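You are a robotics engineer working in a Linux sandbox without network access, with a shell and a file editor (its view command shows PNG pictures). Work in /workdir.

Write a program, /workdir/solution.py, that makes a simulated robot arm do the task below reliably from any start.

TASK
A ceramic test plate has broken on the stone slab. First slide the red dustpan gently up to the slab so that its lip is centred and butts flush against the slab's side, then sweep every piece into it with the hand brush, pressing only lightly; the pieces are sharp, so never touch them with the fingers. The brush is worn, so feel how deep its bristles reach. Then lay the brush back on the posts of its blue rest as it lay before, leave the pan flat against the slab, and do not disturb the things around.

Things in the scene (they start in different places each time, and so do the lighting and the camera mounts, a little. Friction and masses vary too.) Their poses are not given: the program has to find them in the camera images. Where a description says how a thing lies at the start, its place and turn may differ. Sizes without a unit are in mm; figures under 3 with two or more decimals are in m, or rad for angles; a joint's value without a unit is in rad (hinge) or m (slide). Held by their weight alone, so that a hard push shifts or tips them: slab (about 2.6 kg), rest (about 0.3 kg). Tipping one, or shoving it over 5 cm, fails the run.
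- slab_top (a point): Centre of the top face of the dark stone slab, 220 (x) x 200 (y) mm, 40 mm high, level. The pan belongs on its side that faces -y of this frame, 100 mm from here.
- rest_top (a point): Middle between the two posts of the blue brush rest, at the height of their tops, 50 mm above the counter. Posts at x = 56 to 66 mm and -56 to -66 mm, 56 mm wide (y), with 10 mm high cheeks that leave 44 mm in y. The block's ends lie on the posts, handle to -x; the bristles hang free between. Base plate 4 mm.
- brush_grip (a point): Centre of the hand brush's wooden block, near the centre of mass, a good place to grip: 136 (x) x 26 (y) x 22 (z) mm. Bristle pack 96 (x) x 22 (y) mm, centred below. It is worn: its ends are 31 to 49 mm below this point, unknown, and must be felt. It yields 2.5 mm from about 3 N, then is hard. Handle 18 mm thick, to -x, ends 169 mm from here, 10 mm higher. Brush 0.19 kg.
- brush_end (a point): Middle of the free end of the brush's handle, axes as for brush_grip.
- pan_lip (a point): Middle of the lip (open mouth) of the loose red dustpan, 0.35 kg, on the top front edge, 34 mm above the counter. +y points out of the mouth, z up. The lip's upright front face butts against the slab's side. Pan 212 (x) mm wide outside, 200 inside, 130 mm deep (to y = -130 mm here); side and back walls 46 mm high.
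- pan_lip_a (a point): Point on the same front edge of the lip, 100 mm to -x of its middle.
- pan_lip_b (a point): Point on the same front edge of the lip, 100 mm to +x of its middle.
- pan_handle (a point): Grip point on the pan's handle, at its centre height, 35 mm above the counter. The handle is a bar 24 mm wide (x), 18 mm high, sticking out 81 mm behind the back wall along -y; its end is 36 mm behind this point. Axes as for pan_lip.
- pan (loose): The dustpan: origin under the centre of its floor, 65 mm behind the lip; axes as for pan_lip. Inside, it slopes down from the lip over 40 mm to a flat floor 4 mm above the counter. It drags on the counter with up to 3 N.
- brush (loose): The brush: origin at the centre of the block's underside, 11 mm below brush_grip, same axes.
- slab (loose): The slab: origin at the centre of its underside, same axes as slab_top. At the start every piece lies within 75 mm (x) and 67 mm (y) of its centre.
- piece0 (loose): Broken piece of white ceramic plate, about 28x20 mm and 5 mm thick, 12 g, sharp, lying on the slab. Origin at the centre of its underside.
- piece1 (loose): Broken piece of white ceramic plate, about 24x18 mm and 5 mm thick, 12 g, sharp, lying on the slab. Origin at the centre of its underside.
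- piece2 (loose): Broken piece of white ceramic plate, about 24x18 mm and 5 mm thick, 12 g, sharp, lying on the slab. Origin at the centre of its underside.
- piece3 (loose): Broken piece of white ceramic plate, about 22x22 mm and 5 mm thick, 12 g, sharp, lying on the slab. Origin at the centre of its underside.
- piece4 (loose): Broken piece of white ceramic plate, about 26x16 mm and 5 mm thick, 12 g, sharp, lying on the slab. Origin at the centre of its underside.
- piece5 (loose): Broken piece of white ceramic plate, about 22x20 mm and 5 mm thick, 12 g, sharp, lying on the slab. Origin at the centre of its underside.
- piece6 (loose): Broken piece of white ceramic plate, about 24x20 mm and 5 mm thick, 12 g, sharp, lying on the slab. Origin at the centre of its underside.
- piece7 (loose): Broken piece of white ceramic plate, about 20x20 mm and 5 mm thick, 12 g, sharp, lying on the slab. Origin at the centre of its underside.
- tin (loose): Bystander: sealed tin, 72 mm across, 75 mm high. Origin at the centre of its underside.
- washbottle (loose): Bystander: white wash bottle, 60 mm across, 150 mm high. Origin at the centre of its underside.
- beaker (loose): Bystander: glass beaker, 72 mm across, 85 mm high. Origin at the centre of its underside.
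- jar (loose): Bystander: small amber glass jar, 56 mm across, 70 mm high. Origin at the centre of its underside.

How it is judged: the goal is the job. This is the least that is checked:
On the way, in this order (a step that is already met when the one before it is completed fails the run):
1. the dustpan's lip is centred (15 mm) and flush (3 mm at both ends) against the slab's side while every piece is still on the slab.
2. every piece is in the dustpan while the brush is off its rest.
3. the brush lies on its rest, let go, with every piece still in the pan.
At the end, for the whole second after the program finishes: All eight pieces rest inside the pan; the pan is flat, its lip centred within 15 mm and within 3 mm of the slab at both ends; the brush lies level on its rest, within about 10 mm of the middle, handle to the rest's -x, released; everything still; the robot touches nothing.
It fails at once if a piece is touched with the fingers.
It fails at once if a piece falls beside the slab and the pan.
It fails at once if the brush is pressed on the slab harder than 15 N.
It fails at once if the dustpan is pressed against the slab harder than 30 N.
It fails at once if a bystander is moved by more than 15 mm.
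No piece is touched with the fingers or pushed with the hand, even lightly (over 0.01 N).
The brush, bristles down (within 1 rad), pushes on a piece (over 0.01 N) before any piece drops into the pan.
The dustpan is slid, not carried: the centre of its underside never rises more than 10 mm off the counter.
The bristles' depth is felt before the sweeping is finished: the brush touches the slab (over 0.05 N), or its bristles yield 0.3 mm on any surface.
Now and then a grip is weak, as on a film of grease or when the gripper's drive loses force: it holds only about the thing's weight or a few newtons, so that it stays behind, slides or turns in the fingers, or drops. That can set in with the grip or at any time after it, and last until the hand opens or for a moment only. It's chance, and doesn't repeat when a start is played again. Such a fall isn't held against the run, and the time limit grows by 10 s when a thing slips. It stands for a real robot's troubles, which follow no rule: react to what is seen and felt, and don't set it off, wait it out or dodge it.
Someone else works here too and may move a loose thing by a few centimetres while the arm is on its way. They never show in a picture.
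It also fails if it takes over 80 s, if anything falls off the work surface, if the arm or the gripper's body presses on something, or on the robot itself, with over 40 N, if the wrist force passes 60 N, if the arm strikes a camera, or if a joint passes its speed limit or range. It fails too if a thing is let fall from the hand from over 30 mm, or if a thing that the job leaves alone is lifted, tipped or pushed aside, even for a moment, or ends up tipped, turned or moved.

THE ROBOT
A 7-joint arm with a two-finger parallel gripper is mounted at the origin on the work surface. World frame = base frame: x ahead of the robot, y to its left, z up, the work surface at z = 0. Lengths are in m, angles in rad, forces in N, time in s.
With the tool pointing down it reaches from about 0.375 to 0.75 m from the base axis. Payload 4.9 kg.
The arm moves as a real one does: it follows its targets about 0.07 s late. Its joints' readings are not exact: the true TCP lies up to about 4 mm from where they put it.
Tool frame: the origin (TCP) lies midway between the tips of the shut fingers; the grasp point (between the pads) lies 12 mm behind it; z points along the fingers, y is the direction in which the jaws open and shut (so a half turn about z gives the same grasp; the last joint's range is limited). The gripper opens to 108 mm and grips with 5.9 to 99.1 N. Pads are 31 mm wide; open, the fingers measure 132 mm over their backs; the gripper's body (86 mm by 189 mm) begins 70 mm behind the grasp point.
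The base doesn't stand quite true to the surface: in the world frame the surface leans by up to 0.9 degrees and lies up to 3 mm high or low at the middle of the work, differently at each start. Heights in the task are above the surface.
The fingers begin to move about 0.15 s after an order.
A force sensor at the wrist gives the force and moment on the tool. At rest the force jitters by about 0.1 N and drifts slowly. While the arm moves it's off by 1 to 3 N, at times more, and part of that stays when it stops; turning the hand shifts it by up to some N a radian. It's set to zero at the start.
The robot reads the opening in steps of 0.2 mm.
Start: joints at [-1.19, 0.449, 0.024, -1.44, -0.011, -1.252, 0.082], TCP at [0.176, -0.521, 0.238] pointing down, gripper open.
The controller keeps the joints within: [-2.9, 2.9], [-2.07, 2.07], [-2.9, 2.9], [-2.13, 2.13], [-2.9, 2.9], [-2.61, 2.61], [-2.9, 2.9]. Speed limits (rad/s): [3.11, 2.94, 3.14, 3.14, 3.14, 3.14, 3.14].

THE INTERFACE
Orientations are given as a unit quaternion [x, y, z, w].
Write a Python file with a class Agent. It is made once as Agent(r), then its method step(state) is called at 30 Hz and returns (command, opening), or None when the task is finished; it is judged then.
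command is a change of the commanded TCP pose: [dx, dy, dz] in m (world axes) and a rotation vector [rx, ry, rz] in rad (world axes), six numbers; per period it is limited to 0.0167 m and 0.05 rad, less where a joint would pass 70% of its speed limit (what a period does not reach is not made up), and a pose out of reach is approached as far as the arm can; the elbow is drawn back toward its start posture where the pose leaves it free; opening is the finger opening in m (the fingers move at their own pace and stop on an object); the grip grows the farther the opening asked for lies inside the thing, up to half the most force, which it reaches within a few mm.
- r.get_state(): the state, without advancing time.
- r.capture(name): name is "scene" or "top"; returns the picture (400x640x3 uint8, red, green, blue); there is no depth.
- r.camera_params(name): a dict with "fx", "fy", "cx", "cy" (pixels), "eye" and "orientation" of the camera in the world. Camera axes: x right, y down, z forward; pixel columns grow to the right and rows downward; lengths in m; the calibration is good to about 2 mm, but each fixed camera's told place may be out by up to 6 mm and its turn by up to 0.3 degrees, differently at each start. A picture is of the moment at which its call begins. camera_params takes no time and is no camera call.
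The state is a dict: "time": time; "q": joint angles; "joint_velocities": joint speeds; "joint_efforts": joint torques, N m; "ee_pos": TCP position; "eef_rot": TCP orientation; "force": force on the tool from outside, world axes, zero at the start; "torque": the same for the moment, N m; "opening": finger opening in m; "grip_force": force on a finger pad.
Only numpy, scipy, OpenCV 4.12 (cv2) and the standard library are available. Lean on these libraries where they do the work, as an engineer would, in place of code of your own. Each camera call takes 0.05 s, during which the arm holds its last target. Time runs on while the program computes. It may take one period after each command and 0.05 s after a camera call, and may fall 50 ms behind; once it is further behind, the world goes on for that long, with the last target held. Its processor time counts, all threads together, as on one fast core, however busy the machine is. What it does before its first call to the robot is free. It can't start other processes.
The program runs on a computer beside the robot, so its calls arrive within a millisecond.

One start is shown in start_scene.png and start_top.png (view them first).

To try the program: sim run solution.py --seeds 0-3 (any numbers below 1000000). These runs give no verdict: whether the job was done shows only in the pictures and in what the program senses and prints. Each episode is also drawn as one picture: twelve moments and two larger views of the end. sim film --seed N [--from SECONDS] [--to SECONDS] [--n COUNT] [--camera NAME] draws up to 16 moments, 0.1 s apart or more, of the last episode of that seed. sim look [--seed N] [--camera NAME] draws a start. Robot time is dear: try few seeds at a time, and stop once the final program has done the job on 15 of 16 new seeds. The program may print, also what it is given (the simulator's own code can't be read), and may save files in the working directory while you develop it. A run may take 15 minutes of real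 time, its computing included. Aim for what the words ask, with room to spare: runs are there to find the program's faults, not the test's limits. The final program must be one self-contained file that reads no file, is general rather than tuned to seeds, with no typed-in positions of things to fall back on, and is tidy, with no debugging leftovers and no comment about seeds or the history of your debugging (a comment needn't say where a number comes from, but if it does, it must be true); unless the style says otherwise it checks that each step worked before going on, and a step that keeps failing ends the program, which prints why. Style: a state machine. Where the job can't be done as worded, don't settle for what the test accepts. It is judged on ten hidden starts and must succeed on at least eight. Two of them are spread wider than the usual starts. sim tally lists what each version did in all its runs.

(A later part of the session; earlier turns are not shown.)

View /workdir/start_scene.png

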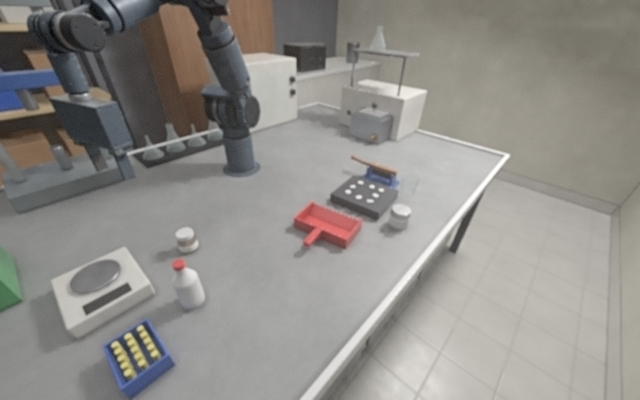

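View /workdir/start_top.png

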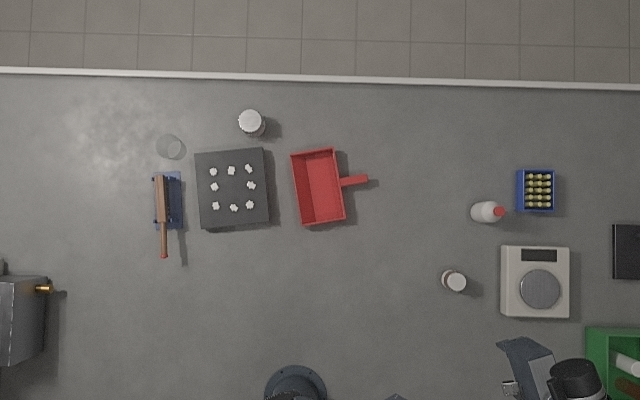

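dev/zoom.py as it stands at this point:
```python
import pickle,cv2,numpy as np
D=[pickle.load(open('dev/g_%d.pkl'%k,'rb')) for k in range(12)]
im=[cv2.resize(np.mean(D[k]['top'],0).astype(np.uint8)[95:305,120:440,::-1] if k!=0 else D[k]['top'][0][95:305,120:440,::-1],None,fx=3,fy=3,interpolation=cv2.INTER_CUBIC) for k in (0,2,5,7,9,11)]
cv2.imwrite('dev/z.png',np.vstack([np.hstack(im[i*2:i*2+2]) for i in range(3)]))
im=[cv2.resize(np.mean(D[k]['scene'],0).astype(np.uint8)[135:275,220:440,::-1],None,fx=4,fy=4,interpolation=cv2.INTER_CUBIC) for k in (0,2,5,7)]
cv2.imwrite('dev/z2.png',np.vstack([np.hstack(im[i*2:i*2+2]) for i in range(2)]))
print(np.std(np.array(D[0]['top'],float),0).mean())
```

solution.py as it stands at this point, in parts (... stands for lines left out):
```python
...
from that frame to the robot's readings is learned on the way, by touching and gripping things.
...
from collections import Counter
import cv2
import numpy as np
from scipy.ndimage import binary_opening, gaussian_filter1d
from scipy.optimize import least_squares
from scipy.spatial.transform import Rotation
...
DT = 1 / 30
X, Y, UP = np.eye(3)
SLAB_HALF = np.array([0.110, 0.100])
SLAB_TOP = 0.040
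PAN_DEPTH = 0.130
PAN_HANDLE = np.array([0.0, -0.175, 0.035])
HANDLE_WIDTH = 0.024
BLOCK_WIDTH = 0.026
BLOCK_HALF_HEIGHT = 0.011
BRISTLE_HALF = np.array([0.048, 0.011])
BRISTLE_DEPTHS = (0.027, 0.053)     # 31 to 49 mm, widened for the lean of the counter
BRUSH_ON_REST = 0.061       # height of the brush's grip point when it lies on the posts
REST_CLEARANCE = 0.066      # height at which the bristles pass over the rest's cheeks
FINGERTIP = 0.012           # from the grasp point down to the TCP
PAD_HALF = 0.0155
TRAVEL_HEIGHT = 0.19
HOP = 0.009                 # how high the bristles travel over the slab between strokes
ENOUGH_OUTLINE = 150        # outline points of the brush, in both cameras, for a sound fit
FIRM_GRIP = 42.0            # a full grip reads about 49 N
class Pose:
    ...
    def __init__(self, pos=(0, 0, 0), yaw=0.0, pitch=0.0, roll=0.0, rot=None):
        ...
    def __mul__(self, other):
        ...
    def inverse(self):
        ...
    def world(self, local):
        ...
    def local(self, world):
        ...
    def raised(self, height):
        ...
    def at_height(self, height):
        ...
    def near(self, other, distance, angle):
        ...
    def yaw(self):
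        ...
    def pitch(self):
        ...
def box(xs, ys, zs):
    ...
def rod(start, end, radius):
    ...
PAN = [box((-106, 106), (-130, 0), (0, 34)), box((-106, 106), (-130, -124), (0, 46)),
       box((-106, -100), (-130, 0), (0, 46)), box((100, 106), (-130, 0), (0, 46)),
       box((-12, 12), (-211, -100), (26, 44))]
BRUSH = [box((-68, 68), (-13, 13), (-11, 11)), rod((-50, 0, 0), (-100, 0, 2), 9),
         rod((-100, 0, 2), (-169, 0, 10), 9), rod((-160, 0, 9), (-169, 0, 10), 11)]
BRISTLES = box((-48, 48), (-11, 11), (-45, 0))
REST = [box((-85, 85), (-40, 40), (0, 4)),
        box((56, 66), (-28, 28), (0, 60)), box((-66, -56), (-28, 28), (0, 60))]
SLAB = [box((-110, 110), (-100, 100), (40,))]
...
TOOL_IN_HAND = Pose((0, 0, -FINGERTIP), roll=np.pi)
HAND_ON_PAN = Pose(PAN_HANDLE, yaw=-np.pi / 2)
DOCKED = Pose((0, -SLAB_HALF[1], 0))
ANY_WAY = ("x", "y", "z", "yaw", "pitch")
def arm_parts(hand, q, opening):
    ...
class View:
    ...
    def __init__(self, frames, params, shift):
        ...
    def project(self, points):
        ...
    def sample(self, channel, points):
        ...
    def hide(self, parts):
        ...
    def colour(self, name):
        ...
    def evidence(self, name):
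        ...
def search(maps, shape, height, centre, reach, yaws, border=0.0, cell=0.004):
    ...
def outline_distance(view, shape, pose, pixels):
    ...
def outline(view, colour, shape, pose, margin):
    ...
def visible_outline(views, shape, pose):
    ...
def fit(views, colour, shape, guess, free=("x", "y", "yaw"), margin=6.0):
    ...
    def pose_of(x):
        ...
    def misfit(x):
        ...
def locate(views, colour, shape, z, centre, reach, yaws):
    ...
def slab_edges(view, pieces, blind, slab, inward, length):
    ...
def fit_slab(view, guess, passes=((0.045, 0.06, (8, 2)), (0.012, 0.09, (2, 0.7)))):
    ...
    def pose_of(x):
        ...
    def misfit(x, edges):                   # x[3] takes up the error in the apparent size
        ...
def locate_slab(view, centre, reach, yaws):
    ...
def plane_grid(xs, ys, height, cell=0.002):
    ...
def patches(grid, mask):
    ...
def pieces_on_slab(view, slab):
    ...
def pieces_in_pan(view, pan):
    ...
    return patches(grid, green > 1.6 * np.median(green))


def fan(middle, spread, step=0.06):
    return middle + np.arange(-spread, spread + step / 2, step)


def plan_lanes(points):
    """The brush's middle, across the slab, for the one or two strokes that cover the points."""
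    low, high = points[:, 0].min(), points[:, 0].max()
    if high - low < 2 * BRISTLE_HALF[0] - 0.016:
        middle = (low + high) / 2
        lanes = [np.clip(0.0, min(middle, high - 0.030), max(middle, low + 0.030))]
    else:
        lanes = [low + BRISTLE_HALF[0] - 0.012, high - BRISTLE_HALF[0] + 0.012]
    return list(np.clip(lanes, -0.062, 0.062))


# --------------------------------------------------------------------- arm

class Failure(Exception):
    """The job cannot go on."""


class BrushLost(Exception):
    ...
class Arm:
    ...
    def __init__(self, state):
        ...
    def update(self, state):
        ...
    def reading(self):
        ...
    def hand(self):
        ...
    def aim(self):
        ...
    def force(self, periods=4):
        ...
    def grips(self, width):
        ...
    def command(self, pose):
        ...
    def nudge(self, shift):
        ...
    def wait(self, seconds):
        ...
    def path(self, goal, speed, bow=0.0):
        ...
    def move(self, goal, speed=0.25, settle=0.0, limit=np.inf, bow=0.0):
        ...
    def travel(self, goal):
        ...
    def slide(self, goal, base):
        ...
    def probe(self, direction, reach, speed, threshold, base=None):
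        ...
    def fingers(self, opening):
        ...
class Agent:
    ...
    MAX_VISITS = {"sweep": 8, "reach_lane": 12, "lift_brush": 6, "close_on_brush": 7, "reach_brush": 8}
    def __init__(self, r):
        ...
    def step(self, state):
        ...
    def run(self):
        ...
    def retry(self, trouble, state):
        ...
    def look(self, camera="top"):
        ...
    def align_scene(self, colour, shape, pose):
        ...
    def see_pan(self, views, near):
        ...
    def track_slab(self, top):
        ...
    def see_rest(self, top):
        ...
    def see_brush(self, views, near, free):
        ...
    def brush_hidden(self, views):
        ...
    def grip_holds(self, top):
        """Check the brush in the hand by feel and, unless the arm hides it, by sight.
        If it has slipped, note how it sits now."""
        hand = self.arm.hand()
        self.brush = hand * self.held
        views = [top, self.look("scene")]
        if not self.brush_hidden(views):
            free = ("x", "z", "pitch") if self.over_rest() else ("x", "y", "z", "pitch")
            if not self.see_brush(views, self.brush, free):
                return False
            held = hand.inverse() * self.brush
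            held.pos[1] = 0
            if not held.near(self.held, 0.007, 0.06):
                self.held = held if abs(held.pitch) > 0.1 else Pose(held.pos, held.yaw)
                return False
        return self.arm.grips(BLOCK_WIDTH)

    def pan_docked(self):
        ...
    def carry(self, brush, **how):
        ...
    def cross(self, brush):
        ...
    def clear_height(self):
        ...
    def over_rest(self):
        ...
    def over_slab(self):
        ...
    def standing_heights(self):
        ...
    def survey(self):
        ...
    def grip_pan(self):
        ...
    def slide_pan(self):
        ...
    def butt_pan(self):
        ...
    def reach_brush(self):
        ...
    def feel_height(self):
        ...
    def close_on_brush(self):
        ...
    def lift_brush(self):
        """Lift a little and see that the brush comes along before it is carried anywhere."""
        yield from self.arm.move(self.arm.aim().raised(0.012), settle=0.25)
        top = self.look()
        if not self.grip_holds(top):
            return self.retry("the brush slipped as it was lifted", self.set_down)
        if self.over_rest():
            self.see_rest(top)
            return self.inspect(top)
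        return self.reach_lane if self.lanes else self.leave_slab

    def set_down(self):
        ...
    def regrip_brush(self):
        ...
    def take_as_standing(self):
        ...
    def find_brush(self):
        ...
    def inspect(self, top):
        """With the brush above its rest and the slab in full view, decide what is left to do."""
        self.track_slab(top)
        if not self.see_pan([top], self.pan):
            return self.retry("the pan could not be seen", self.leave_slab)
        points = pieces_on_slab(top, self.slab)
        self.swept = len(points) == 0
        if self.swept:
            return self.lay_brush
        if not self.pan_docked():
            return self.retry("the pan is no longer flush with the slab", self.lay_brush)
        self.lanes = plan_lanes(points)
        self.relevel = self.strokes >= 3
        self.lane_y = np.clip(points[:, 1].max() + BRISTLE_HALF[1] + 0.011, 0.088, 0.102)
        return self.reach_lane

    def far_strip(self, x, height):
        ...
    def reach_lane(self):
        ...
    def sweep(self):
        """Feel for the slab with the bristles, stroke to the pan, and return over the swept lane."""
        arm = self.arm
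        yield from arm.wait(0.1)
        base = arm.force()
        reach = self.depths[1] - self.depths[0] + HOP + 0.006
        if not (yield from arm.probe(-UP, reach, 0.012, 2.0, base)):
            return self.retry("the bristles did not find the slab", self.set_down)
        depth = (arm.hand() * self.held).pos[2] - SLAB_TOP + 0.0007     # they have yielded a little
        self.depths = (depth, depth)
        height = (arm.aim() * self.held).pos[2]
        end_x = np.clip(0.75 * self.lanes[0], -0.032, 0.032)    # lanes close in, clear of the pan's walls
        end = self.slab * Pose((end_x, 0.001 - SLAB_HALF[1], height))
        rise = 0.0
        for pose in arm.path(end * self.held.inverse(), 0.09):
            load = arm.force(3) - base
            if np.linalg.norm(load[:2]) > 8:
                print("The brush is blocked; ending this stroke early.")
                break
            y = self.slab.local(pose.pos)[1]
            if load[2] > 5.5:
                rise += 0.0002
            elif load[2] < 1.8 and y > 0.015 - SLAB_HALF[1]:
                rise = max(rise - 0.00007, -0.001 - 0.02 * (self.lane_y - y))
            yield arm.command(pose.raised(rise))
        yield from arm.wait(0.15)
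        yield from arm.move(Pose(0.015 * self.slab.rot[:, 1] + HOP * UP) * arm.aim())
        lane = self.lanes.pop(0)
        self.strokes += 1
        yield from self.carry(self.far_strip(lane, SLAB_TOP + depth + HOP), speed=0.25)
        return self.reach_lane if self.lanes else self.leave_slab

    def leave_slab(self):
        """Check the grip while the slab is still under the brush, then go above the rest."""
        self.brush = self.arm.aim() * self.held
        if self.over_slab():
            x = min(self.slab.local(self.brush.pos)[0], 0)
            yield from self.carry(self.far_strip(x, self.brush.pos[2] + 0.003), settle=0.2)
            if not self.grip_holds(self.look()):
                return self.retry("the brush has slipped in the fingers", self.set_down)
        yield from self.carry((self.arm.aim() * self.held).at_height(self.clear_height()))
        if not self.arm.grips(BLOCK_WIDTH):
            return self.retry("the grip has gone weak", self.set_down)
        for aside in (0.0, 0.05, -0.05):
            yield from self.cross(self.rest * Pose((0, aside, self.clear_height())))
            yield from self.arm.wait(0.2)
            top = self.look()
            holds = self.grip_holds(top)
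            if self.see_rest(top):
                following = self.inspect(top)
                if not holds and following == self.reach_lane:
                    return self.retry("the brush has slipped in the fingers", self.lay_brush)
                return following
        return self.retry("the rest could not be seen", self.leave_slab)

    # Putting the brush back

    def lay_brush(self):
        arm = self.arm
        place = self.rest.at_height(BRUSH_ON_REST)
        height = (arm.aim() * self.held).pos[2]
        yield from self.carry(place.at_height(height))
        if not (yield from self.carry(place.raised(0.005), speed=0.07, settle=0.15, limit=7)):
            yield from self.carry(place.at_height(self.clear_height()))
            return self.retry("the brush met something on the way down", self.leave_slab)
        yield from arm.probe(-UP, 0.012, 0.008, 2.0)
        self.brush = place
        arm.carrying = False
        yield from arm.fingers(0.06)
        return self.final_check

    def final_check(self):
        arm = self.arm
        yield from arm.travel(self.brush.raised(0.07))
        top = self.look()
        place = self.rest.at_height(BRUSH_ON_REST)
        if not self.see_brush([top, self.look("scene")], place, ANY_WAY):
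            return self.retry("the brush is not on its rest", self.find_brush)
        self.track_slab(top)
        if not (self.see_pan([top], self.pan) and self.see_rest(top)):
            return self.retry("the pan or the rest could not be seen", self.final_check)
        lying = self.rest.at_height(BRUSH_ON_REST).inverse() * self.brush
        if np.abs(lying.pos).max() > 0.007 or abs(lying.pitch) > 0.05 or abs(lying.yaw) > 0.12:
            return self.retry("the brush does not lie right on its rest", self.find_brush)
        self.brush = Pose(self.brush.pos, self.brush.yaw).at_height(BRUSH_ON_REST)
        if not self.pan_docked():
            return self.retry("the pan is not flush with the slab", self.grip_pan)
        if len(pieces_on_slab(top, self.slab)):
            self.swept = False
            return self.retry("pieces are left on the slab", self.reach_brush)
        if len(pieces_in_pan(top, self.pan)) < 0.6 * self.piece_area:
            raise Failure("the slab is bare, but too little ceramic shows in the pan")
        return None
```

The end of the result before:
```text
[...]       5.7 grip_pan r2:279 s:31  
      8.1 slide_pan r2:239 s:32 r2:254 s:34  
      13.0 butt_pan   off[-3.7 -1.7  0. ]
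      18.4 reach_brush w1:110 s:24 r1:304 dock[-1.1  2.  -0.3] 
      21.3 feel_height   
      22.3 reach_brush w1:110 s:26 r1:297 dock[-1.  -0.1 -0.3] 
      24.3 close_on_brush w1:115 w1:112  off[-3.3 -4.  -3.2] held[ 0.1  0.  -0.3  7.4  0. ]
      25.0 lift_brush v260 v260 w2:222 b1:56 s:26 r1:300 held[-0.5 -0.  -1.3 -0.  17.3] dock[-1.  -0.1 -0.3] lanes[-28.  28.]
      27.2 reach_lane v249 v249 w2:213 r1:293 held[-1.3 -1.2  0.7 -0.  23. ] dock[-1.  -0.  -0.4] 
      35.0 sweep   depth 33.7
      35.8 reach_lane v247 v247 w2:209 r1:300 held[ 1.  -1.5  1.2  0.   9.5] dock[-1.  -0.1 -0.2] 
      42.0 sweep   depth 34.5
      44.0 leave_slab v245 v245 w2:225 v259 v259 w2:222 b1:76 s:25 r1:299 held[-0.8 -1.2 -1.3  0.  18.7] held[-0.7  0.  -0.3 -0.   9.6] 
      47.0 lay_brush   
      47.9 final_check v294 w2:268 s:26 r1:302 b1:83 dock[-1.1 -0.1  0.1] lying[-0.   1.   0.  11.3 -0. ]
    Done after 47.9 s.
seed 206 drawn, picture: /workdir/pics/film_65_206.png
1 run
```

```bash
cd /workdir; sim film --seed 200 --from 25 --to 43 --n 4 --camera top; sim film --seed 200 --from 36.5 --to 41 --n 4
```

View /workdir/pics/part_4_200.png

```text
picture: /workdir/pics/part_4_200.png
picture: /workdir/pics/part_5_200.png
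```

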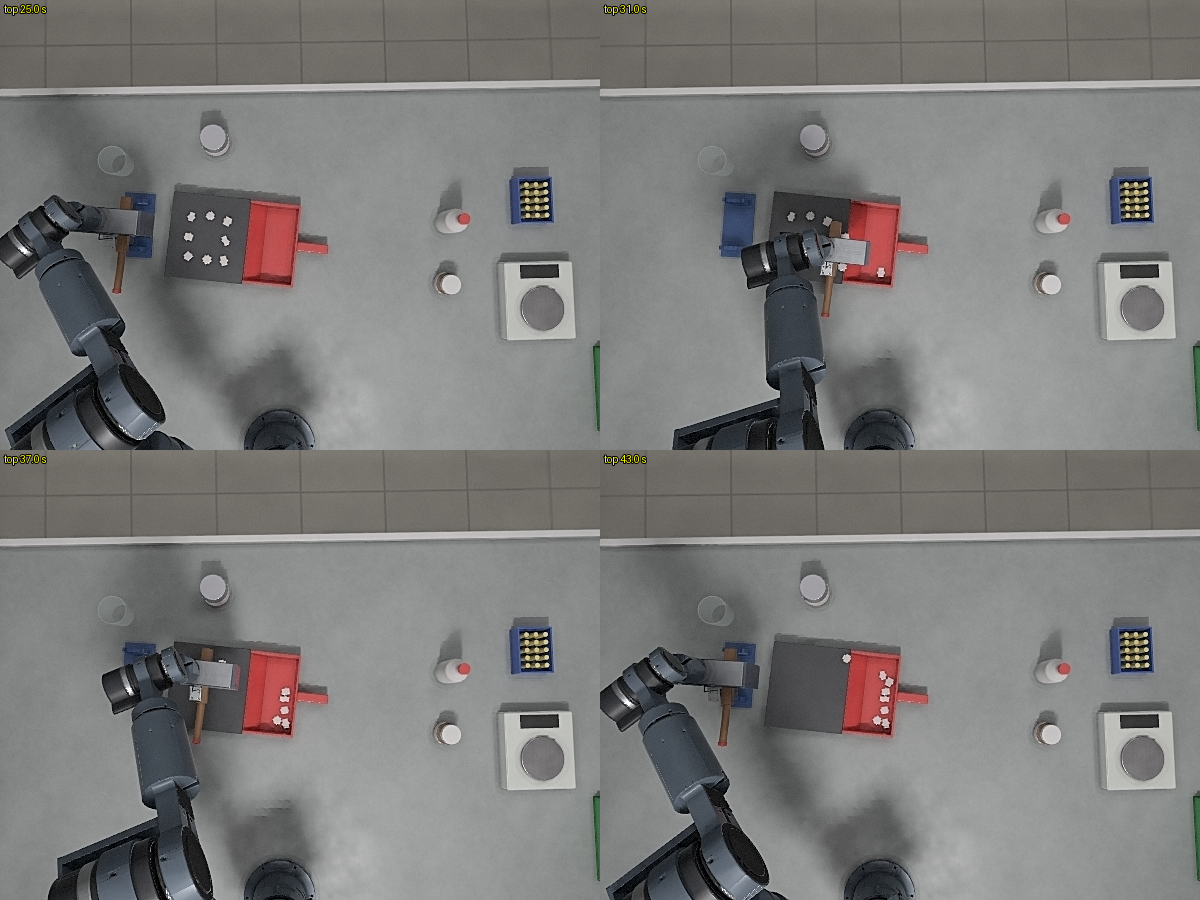

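```bash
cd /workdir; python3 - <<'E'
s=open('solution.py').read()
def rep(a,b):
    global s
    assert s.count(a)==1,(s.count(a),a)
    s=s.replace(a,b)
def between(a,b,new):
    global s
    i=s.index(a);j=s.index(b,i);s=s[:i]+new+s[j:]
between("def plan_lanes","# --------------------------------------------------------------------- arm",'''def plan_lanes(points):
    """The brush's middle, across the slab, for the one or two strokes that cover the points.
    Pieces shoulder each other aside, so the brush reaches well past the outer ones."""
    low, high = points[:, 0].min(), points[:, 0].max()
    if high - low < 2 * BRISTLE_HALF[0] - 0.024:
        lanes = [(low + high) / 2]
    else:
        lanes = [low + BRISTLE_HALF[0] - 0.018, high - BRISTLE_HALF[0] + 0.024]
    return list(np.clip(lanes, -0.058, 0.058))


''')
rep('''        end_x = np.clip(0.75 * self.lanes[0], -0.032, 0.032)    # lanes close in, clear of the pan's walls
        end = self.slab * Pose((end_x, 0.001 - SLAB_HALF[1], height))
''','''        end_x = np.clip(0.85 * self.lanes[0], -0.044, 0.044)    # lanes close in, clear of the pan's walls
        end = self.pan * Pose((end_x, 0.001, height))
''')
rep('''        self.lane_y = np.clip(points[:, 1].max() + BRISTLE_HALF[1] + 0.011, 0.088, 0.102)
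''','''        self.lane_y = np.clip(points[:, 1].max() + BRISTLE_HALF[1] + 0.011, 0.088, 0.102)
        if self.strokes:
            return self.retry("pieces are left on the slab", self.reach_lane)
''')
rep('''                self.held = held if abs(held.pitch) > 0.1 else Pose(held.pos, held.yaw)
                return False
''','''                self.held = held if abs(held.pitch) > 0.1 else Pose(held.pos, held.yaw)
                return False
            if self.swept and self.over_rest():         # small slips matter when laying it down
                self.held = Pose(held.pos, rot=self.held.rot)
''')
rep('''            holds = self.grip_holds(top)
            if self.see_rest(top):
''','''            holds = self.grip_holds(top)
            if self.see_rest(top):
''')
# the brush is measured before the slab is inspected, so adopt the measurement whenever it is over the rest
rep("if self.swept and self.over_rest():         # small","if self.strokes and self.over_rest():       # small")
between("    def lay_brush","        self.brush = place\n",'''    def lay_brush(self):
        """Lower the brush to just above the cheeks, feel for the posts and let go."""
        arm = self.arm
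        place = self.rest.at_height(BRUSH_ON_REST)
        height = (arm.aim() * self.held).pos[2]
        yield from self.carry(place.at_height(height))
        if not (yield from self.carry(place.raised(0.012), speed=0.08, settle=0.15, limit=7)):
            yield from self.carry(place.at_height(self.clear_height()))
            return self.retry("the brush met something on the way down", self.leave_slab)
        yield from arm.probe(-UP, 0.019, 0.008, 2.0)
''')
rep('''        if not (self.see_pan([top], self.pan) and self.see_rest(top)):
            return self.retry("the pan or the rest could not be seen", self.final_check)
''','''        self.see_rest(top)
        if not self.see_pan([top], self.pan):
            return self.retry("the pan could not be seen", self.final_check)
''')
open('solution.py','w').write(s)
E
sim run solution.py --seeds 300-307
```

```text
seed 300: ran (49.88 s, 2.22 s of it while the program computed)
  peaks (forces smoothed over 0.04 s; joint_speed as a share of its limit): {'wrist_N': 7.32, 'joint_speed': 0.35}
  printed:
    Done after 48.2 s.
seed 301: ran (50.82 s, 2.12 s of it while the program computed)
  peaks (forces smoothed over 0.04 s; joint_speed as a share of its limit): {'wrist_N': 10.71, 'joint_speed': 0.35}
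  printed:
    Done after 49.1 s.
seed 302: ran (50.1 s, 2.4 s of it while the program computed)
  peaks (forces smoothed over 0.04 s; joint_speed as a share of its limit): {'wrist_N': 7.74, 'joint_speed': 0.32}
  printed:
    Done after 48.4 s.
seed 303: ran (49.94 s, 2.08 s of it while the program computed)
  peaks (forces smoothed over 0.04 s; joint_speed as a share of its limit): {'wrist_N': 7.05, 'joint_speed': 0.33}
  printed:
    Done after 48.2 s.
seed 304: ran (47.54 s, 2.24 s of it while the program computed)
  peaks (forces smoothed over 0.04 s; joint_speed as a share of its limit): {'wrist_N': 9.04, 'joint_speed': 0.41}
  printed:
    Done after 45.8 s.
seed 305: ran (48.19 s, 2.36 s of it while the program computed)
  peaks (forces smoothed over 0.04 s; joint_speed as a share of its limit): {'wrist_N': 9.93, 'joint_speed': 0.33}
  printed:
    Done after 46.4 s.
seed 306: ran (49.29 s, 2.12 s of it while the program computed)
  peaks (forces smoothed over 0.04 s; joint_speed as a share of its limit): {'wrist_N': 11.84, 'joint_speed': 0.36}
  printed:
    Done after 47.6 s.
seed 307: ran (49.53 s, 2.16 s of it while the program computed)
  peaks (forces smoothed over 0.04 s; joint_speed as a share of its limit): {'wrist_N': 6.69, 'joint_speed': 0.23}
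  printed:
    Done after 47.7 s.
seed 300 drawn, picture: /workdir/pics/film_73_300.png
seed 301 drawn, picture: /workdir/pics/film_73_301.png
seed 302 drawn, picture: /workdir/pics/film_73_302.png
seed 303 drawn, picture: /workdir/pics/film_73_303.png
seed 304 drawn, picture: /workdir/pics/film_73_304.png
seed 305 drawn, picture: /workdir/pics/film_73_305.png
seed 306 drawn, picture: /workdir/pics/film_73_306.png
seed 307 drawn, picture: /workdir/pics/film_73_307.png
8 run
```

```bash
cd /workdir; sim run solution.py --seeds 308-315; sim tally | tail -1; python3 - <<'E'
import cv2,glob,numpy as np
ims=[]
for s in range(300,316):
    im=cv2.imread(sorted(glob.glob('pics/film_*_%d.png'%s))[-1]);h=im.shape[0]
    t=cv2.resize(im[675+115:675+325,90:390],None,fx=1.6,fy=1.6,interpolation=cv2.INTER_CUBIC);cv2.putText(t,str(s),(3,16),0,.6,(0,255,255));ims.append(t)
cv2.imwrite('dev/z.png',np.vstack([np.hstack(ims[i:i+4]) for i in range(0,16,4)]))
ims=[]
for s in range(300,316):
    im=cv2.imread(sorted(glob.glob('pics/film_*_%d.png'%s))[-1])
    t=cv2.resize(im[675+150:675+290,840:1040],None,fx=2.4,fy=2.4,interpolation=cv2.INTER_CUBIC);cv2.putText(t,str(s),(3,16),0,.6,(0,255,255));ims.append(t)
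cv2.imwrite('dev/z2.png',np.vstack([np.hstack(ims[i:i+4]) for i in range(0,16,4)]))
E
```

View /workdir/dev/z.png

View /workdir/dev/z2.png

```text
seed 308: ran (50.47 s, 2.37 s of it while the program computed)
  peaks (forces smoothed over 0.04 s; joint_speed as a share of its limit): {'wrist_N': 7.58, 'joint_speed': 0.29}
  printed:
    Done after 48.7 s.
seed 309: ran (51.2 s, 2.57 s of it while the program computed)
  peaks (forces smoothed over 0.04 s; joint_speed as a share of its limit): {'wrist_N': 8.32, 'joint_speed': 0.34}
  printed:
    Done after 49.5 s.
seed 310: ran (59.09 s, 2.52 s of it while the program computed)
  peaks (forces smoothed over 0.04 s; joint_speed as a share of its limit): {'wrist_N': 8.32, 'joint_speed': 0.26}
  printed:
    28.3 s: the brush has slipped in the fingers; going to set_down.
    Done after 57.4 s.
seed 311: ran (49.41 s, 2.27 s of it while the program computed)
  peaks (forces smoothed over 0.04 s; joint_speed as a share of its limit): {'wrist_N': 7.7, 'joint_speed': 0.38}
  printed:
    Done after 47.6 s.
seed 312: ran (53.89 s, 2.29 s of it while the program computed)
  peaks (forces smoothed over 0.04 s; joint_speed as a share of its limit): {'wrist_N': 7.81, 'joint_speed': 0.37}
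  printed:
    25.3 s: the brush slipped as it was lifted; going to set_down.
    Done after 52.1 s.
seed 313: ran (51.55 s, 2.28 s of it while the program computed)
  peaks (forces smoothed over 0.04 s; joint_speed as a share of its limit): {'wrist_N': 7.25, 'joint_speed': 0.32}
  printed:
    23.6 s: the brush slipped as it was lifted; going to set_down.
    Done after 49.8 s.
seed 314: ran (49.78 s, 2.11 s of it while the program computed)
  peaks (forces smoothed over 0.04 s; joint_speed as a share of its limit): {'wrist_N': 12.23, 'joint_speed': 0.38}
  printed:
    Done after 48.0 s.
seed 315: ran (50.59 s, 2.26 s of it while the program computed)
  peaks (forces smoothed over 0.04 s; joint_speed as a share of its limit): {'wrist_N': 7.77, 'joint_speed': 0.25}
  printed:
    Done after 48.9 s.
seed 308 drawn, picture: /workdir/pics/film_81_308.png
seed 309 drawn, picture: /workdir/pics/film_81_309.png
seed 310 drawn, picture: /workdir/pics/film_81_310.png
seed 311 drawn, picture: /workdir/pics/film_81_311.png
seed 312 drawn, picture: /workdir/pics/film_81_312.png
seed 313 drawn, picture: /workdir/pics/film_81_313.png
seed 314 drawn, picture: /workdir/pics/film_81_314.png
seed 315 drawn, picture: /workdir/pics/film_81_315.png
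8 run
version 15, solution.py as it stands: 16 runs, on seeds 300-315; peak wrist force 12 N, highest fall 6 mm, largest shift of a thing to be left alone 0 mm
```

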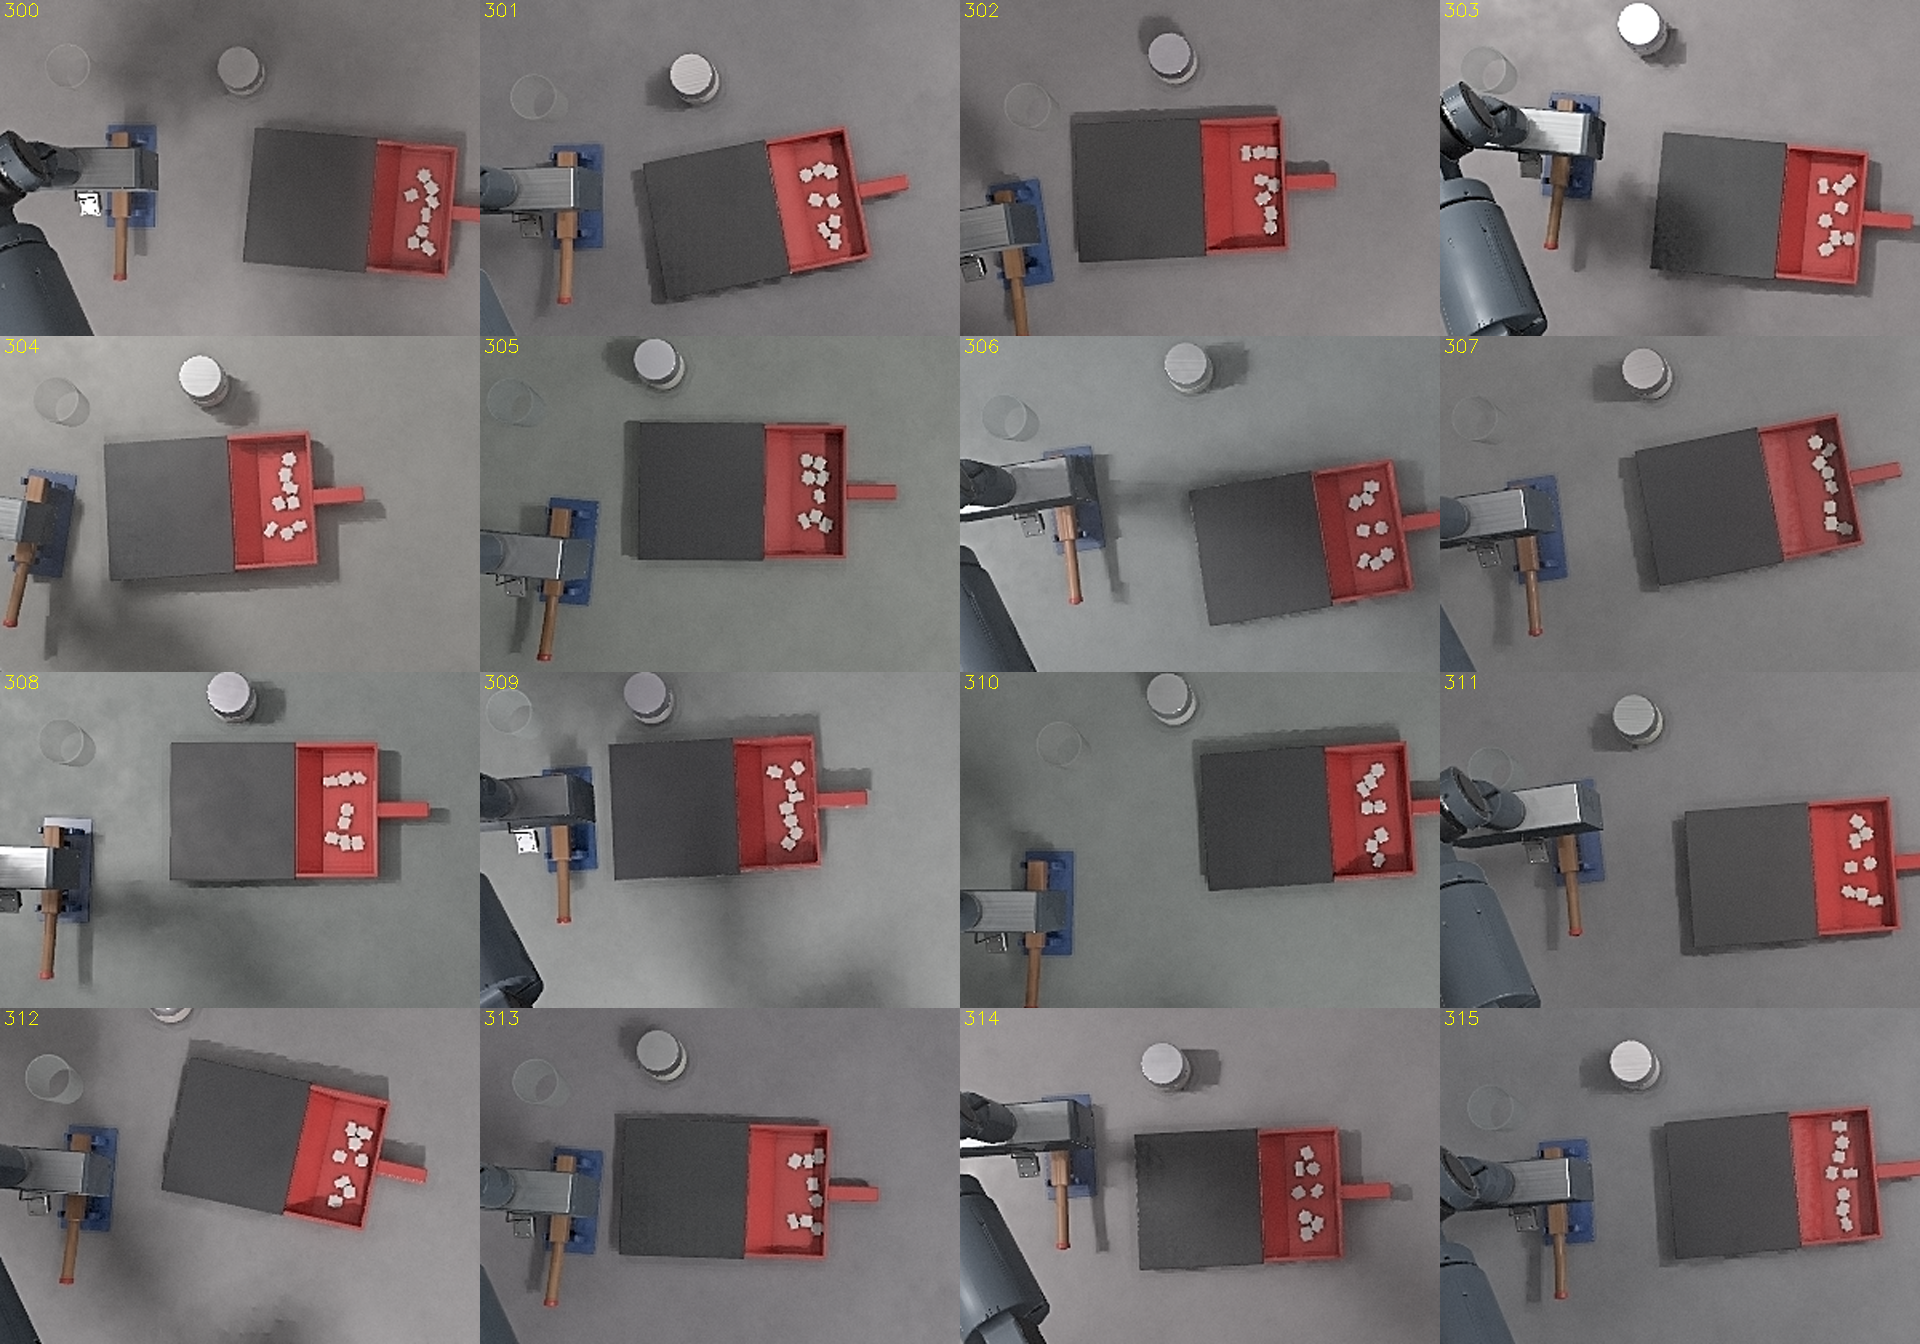

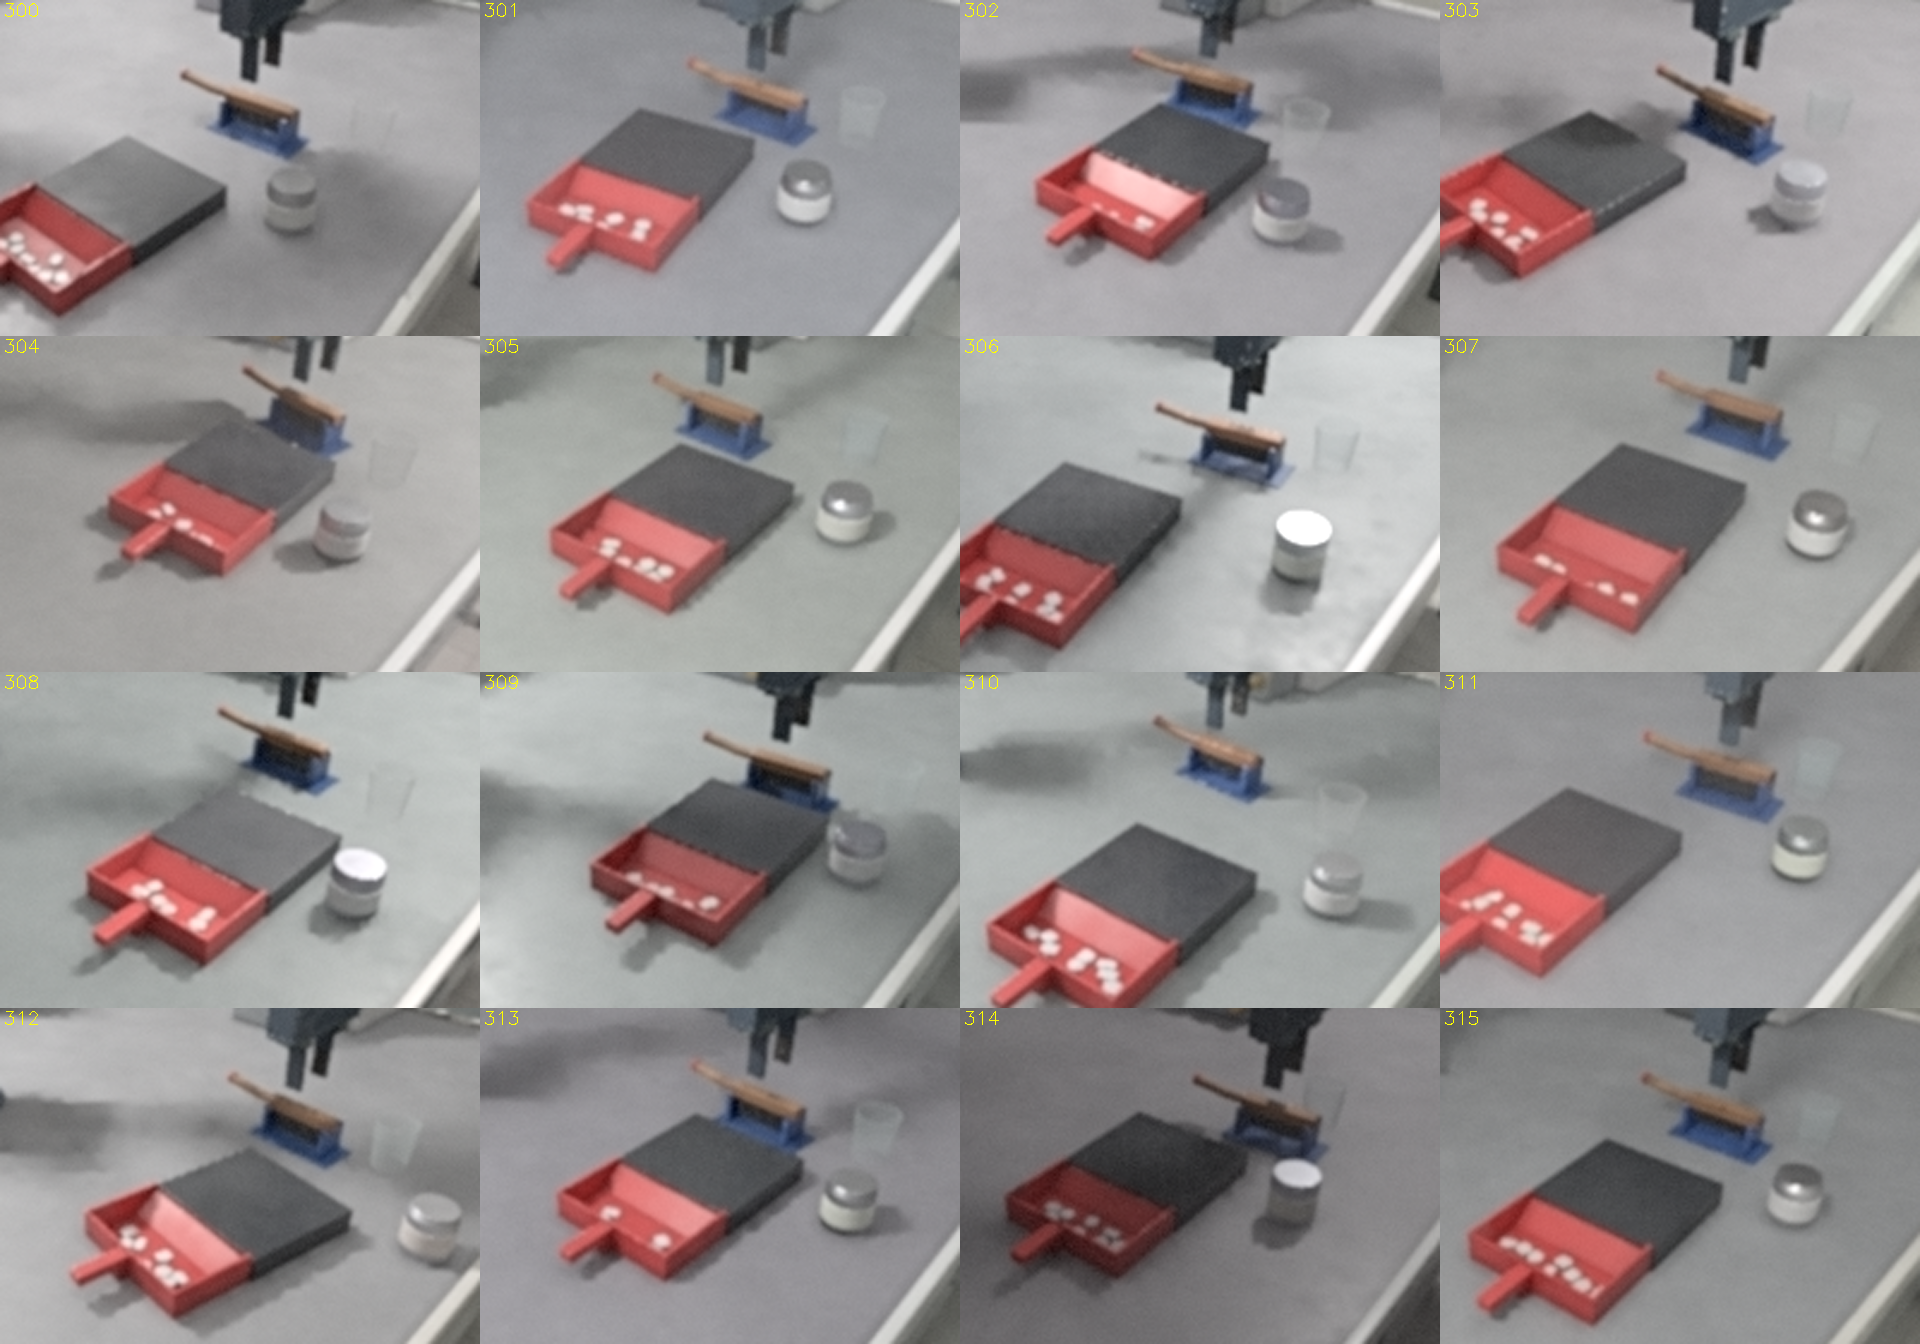

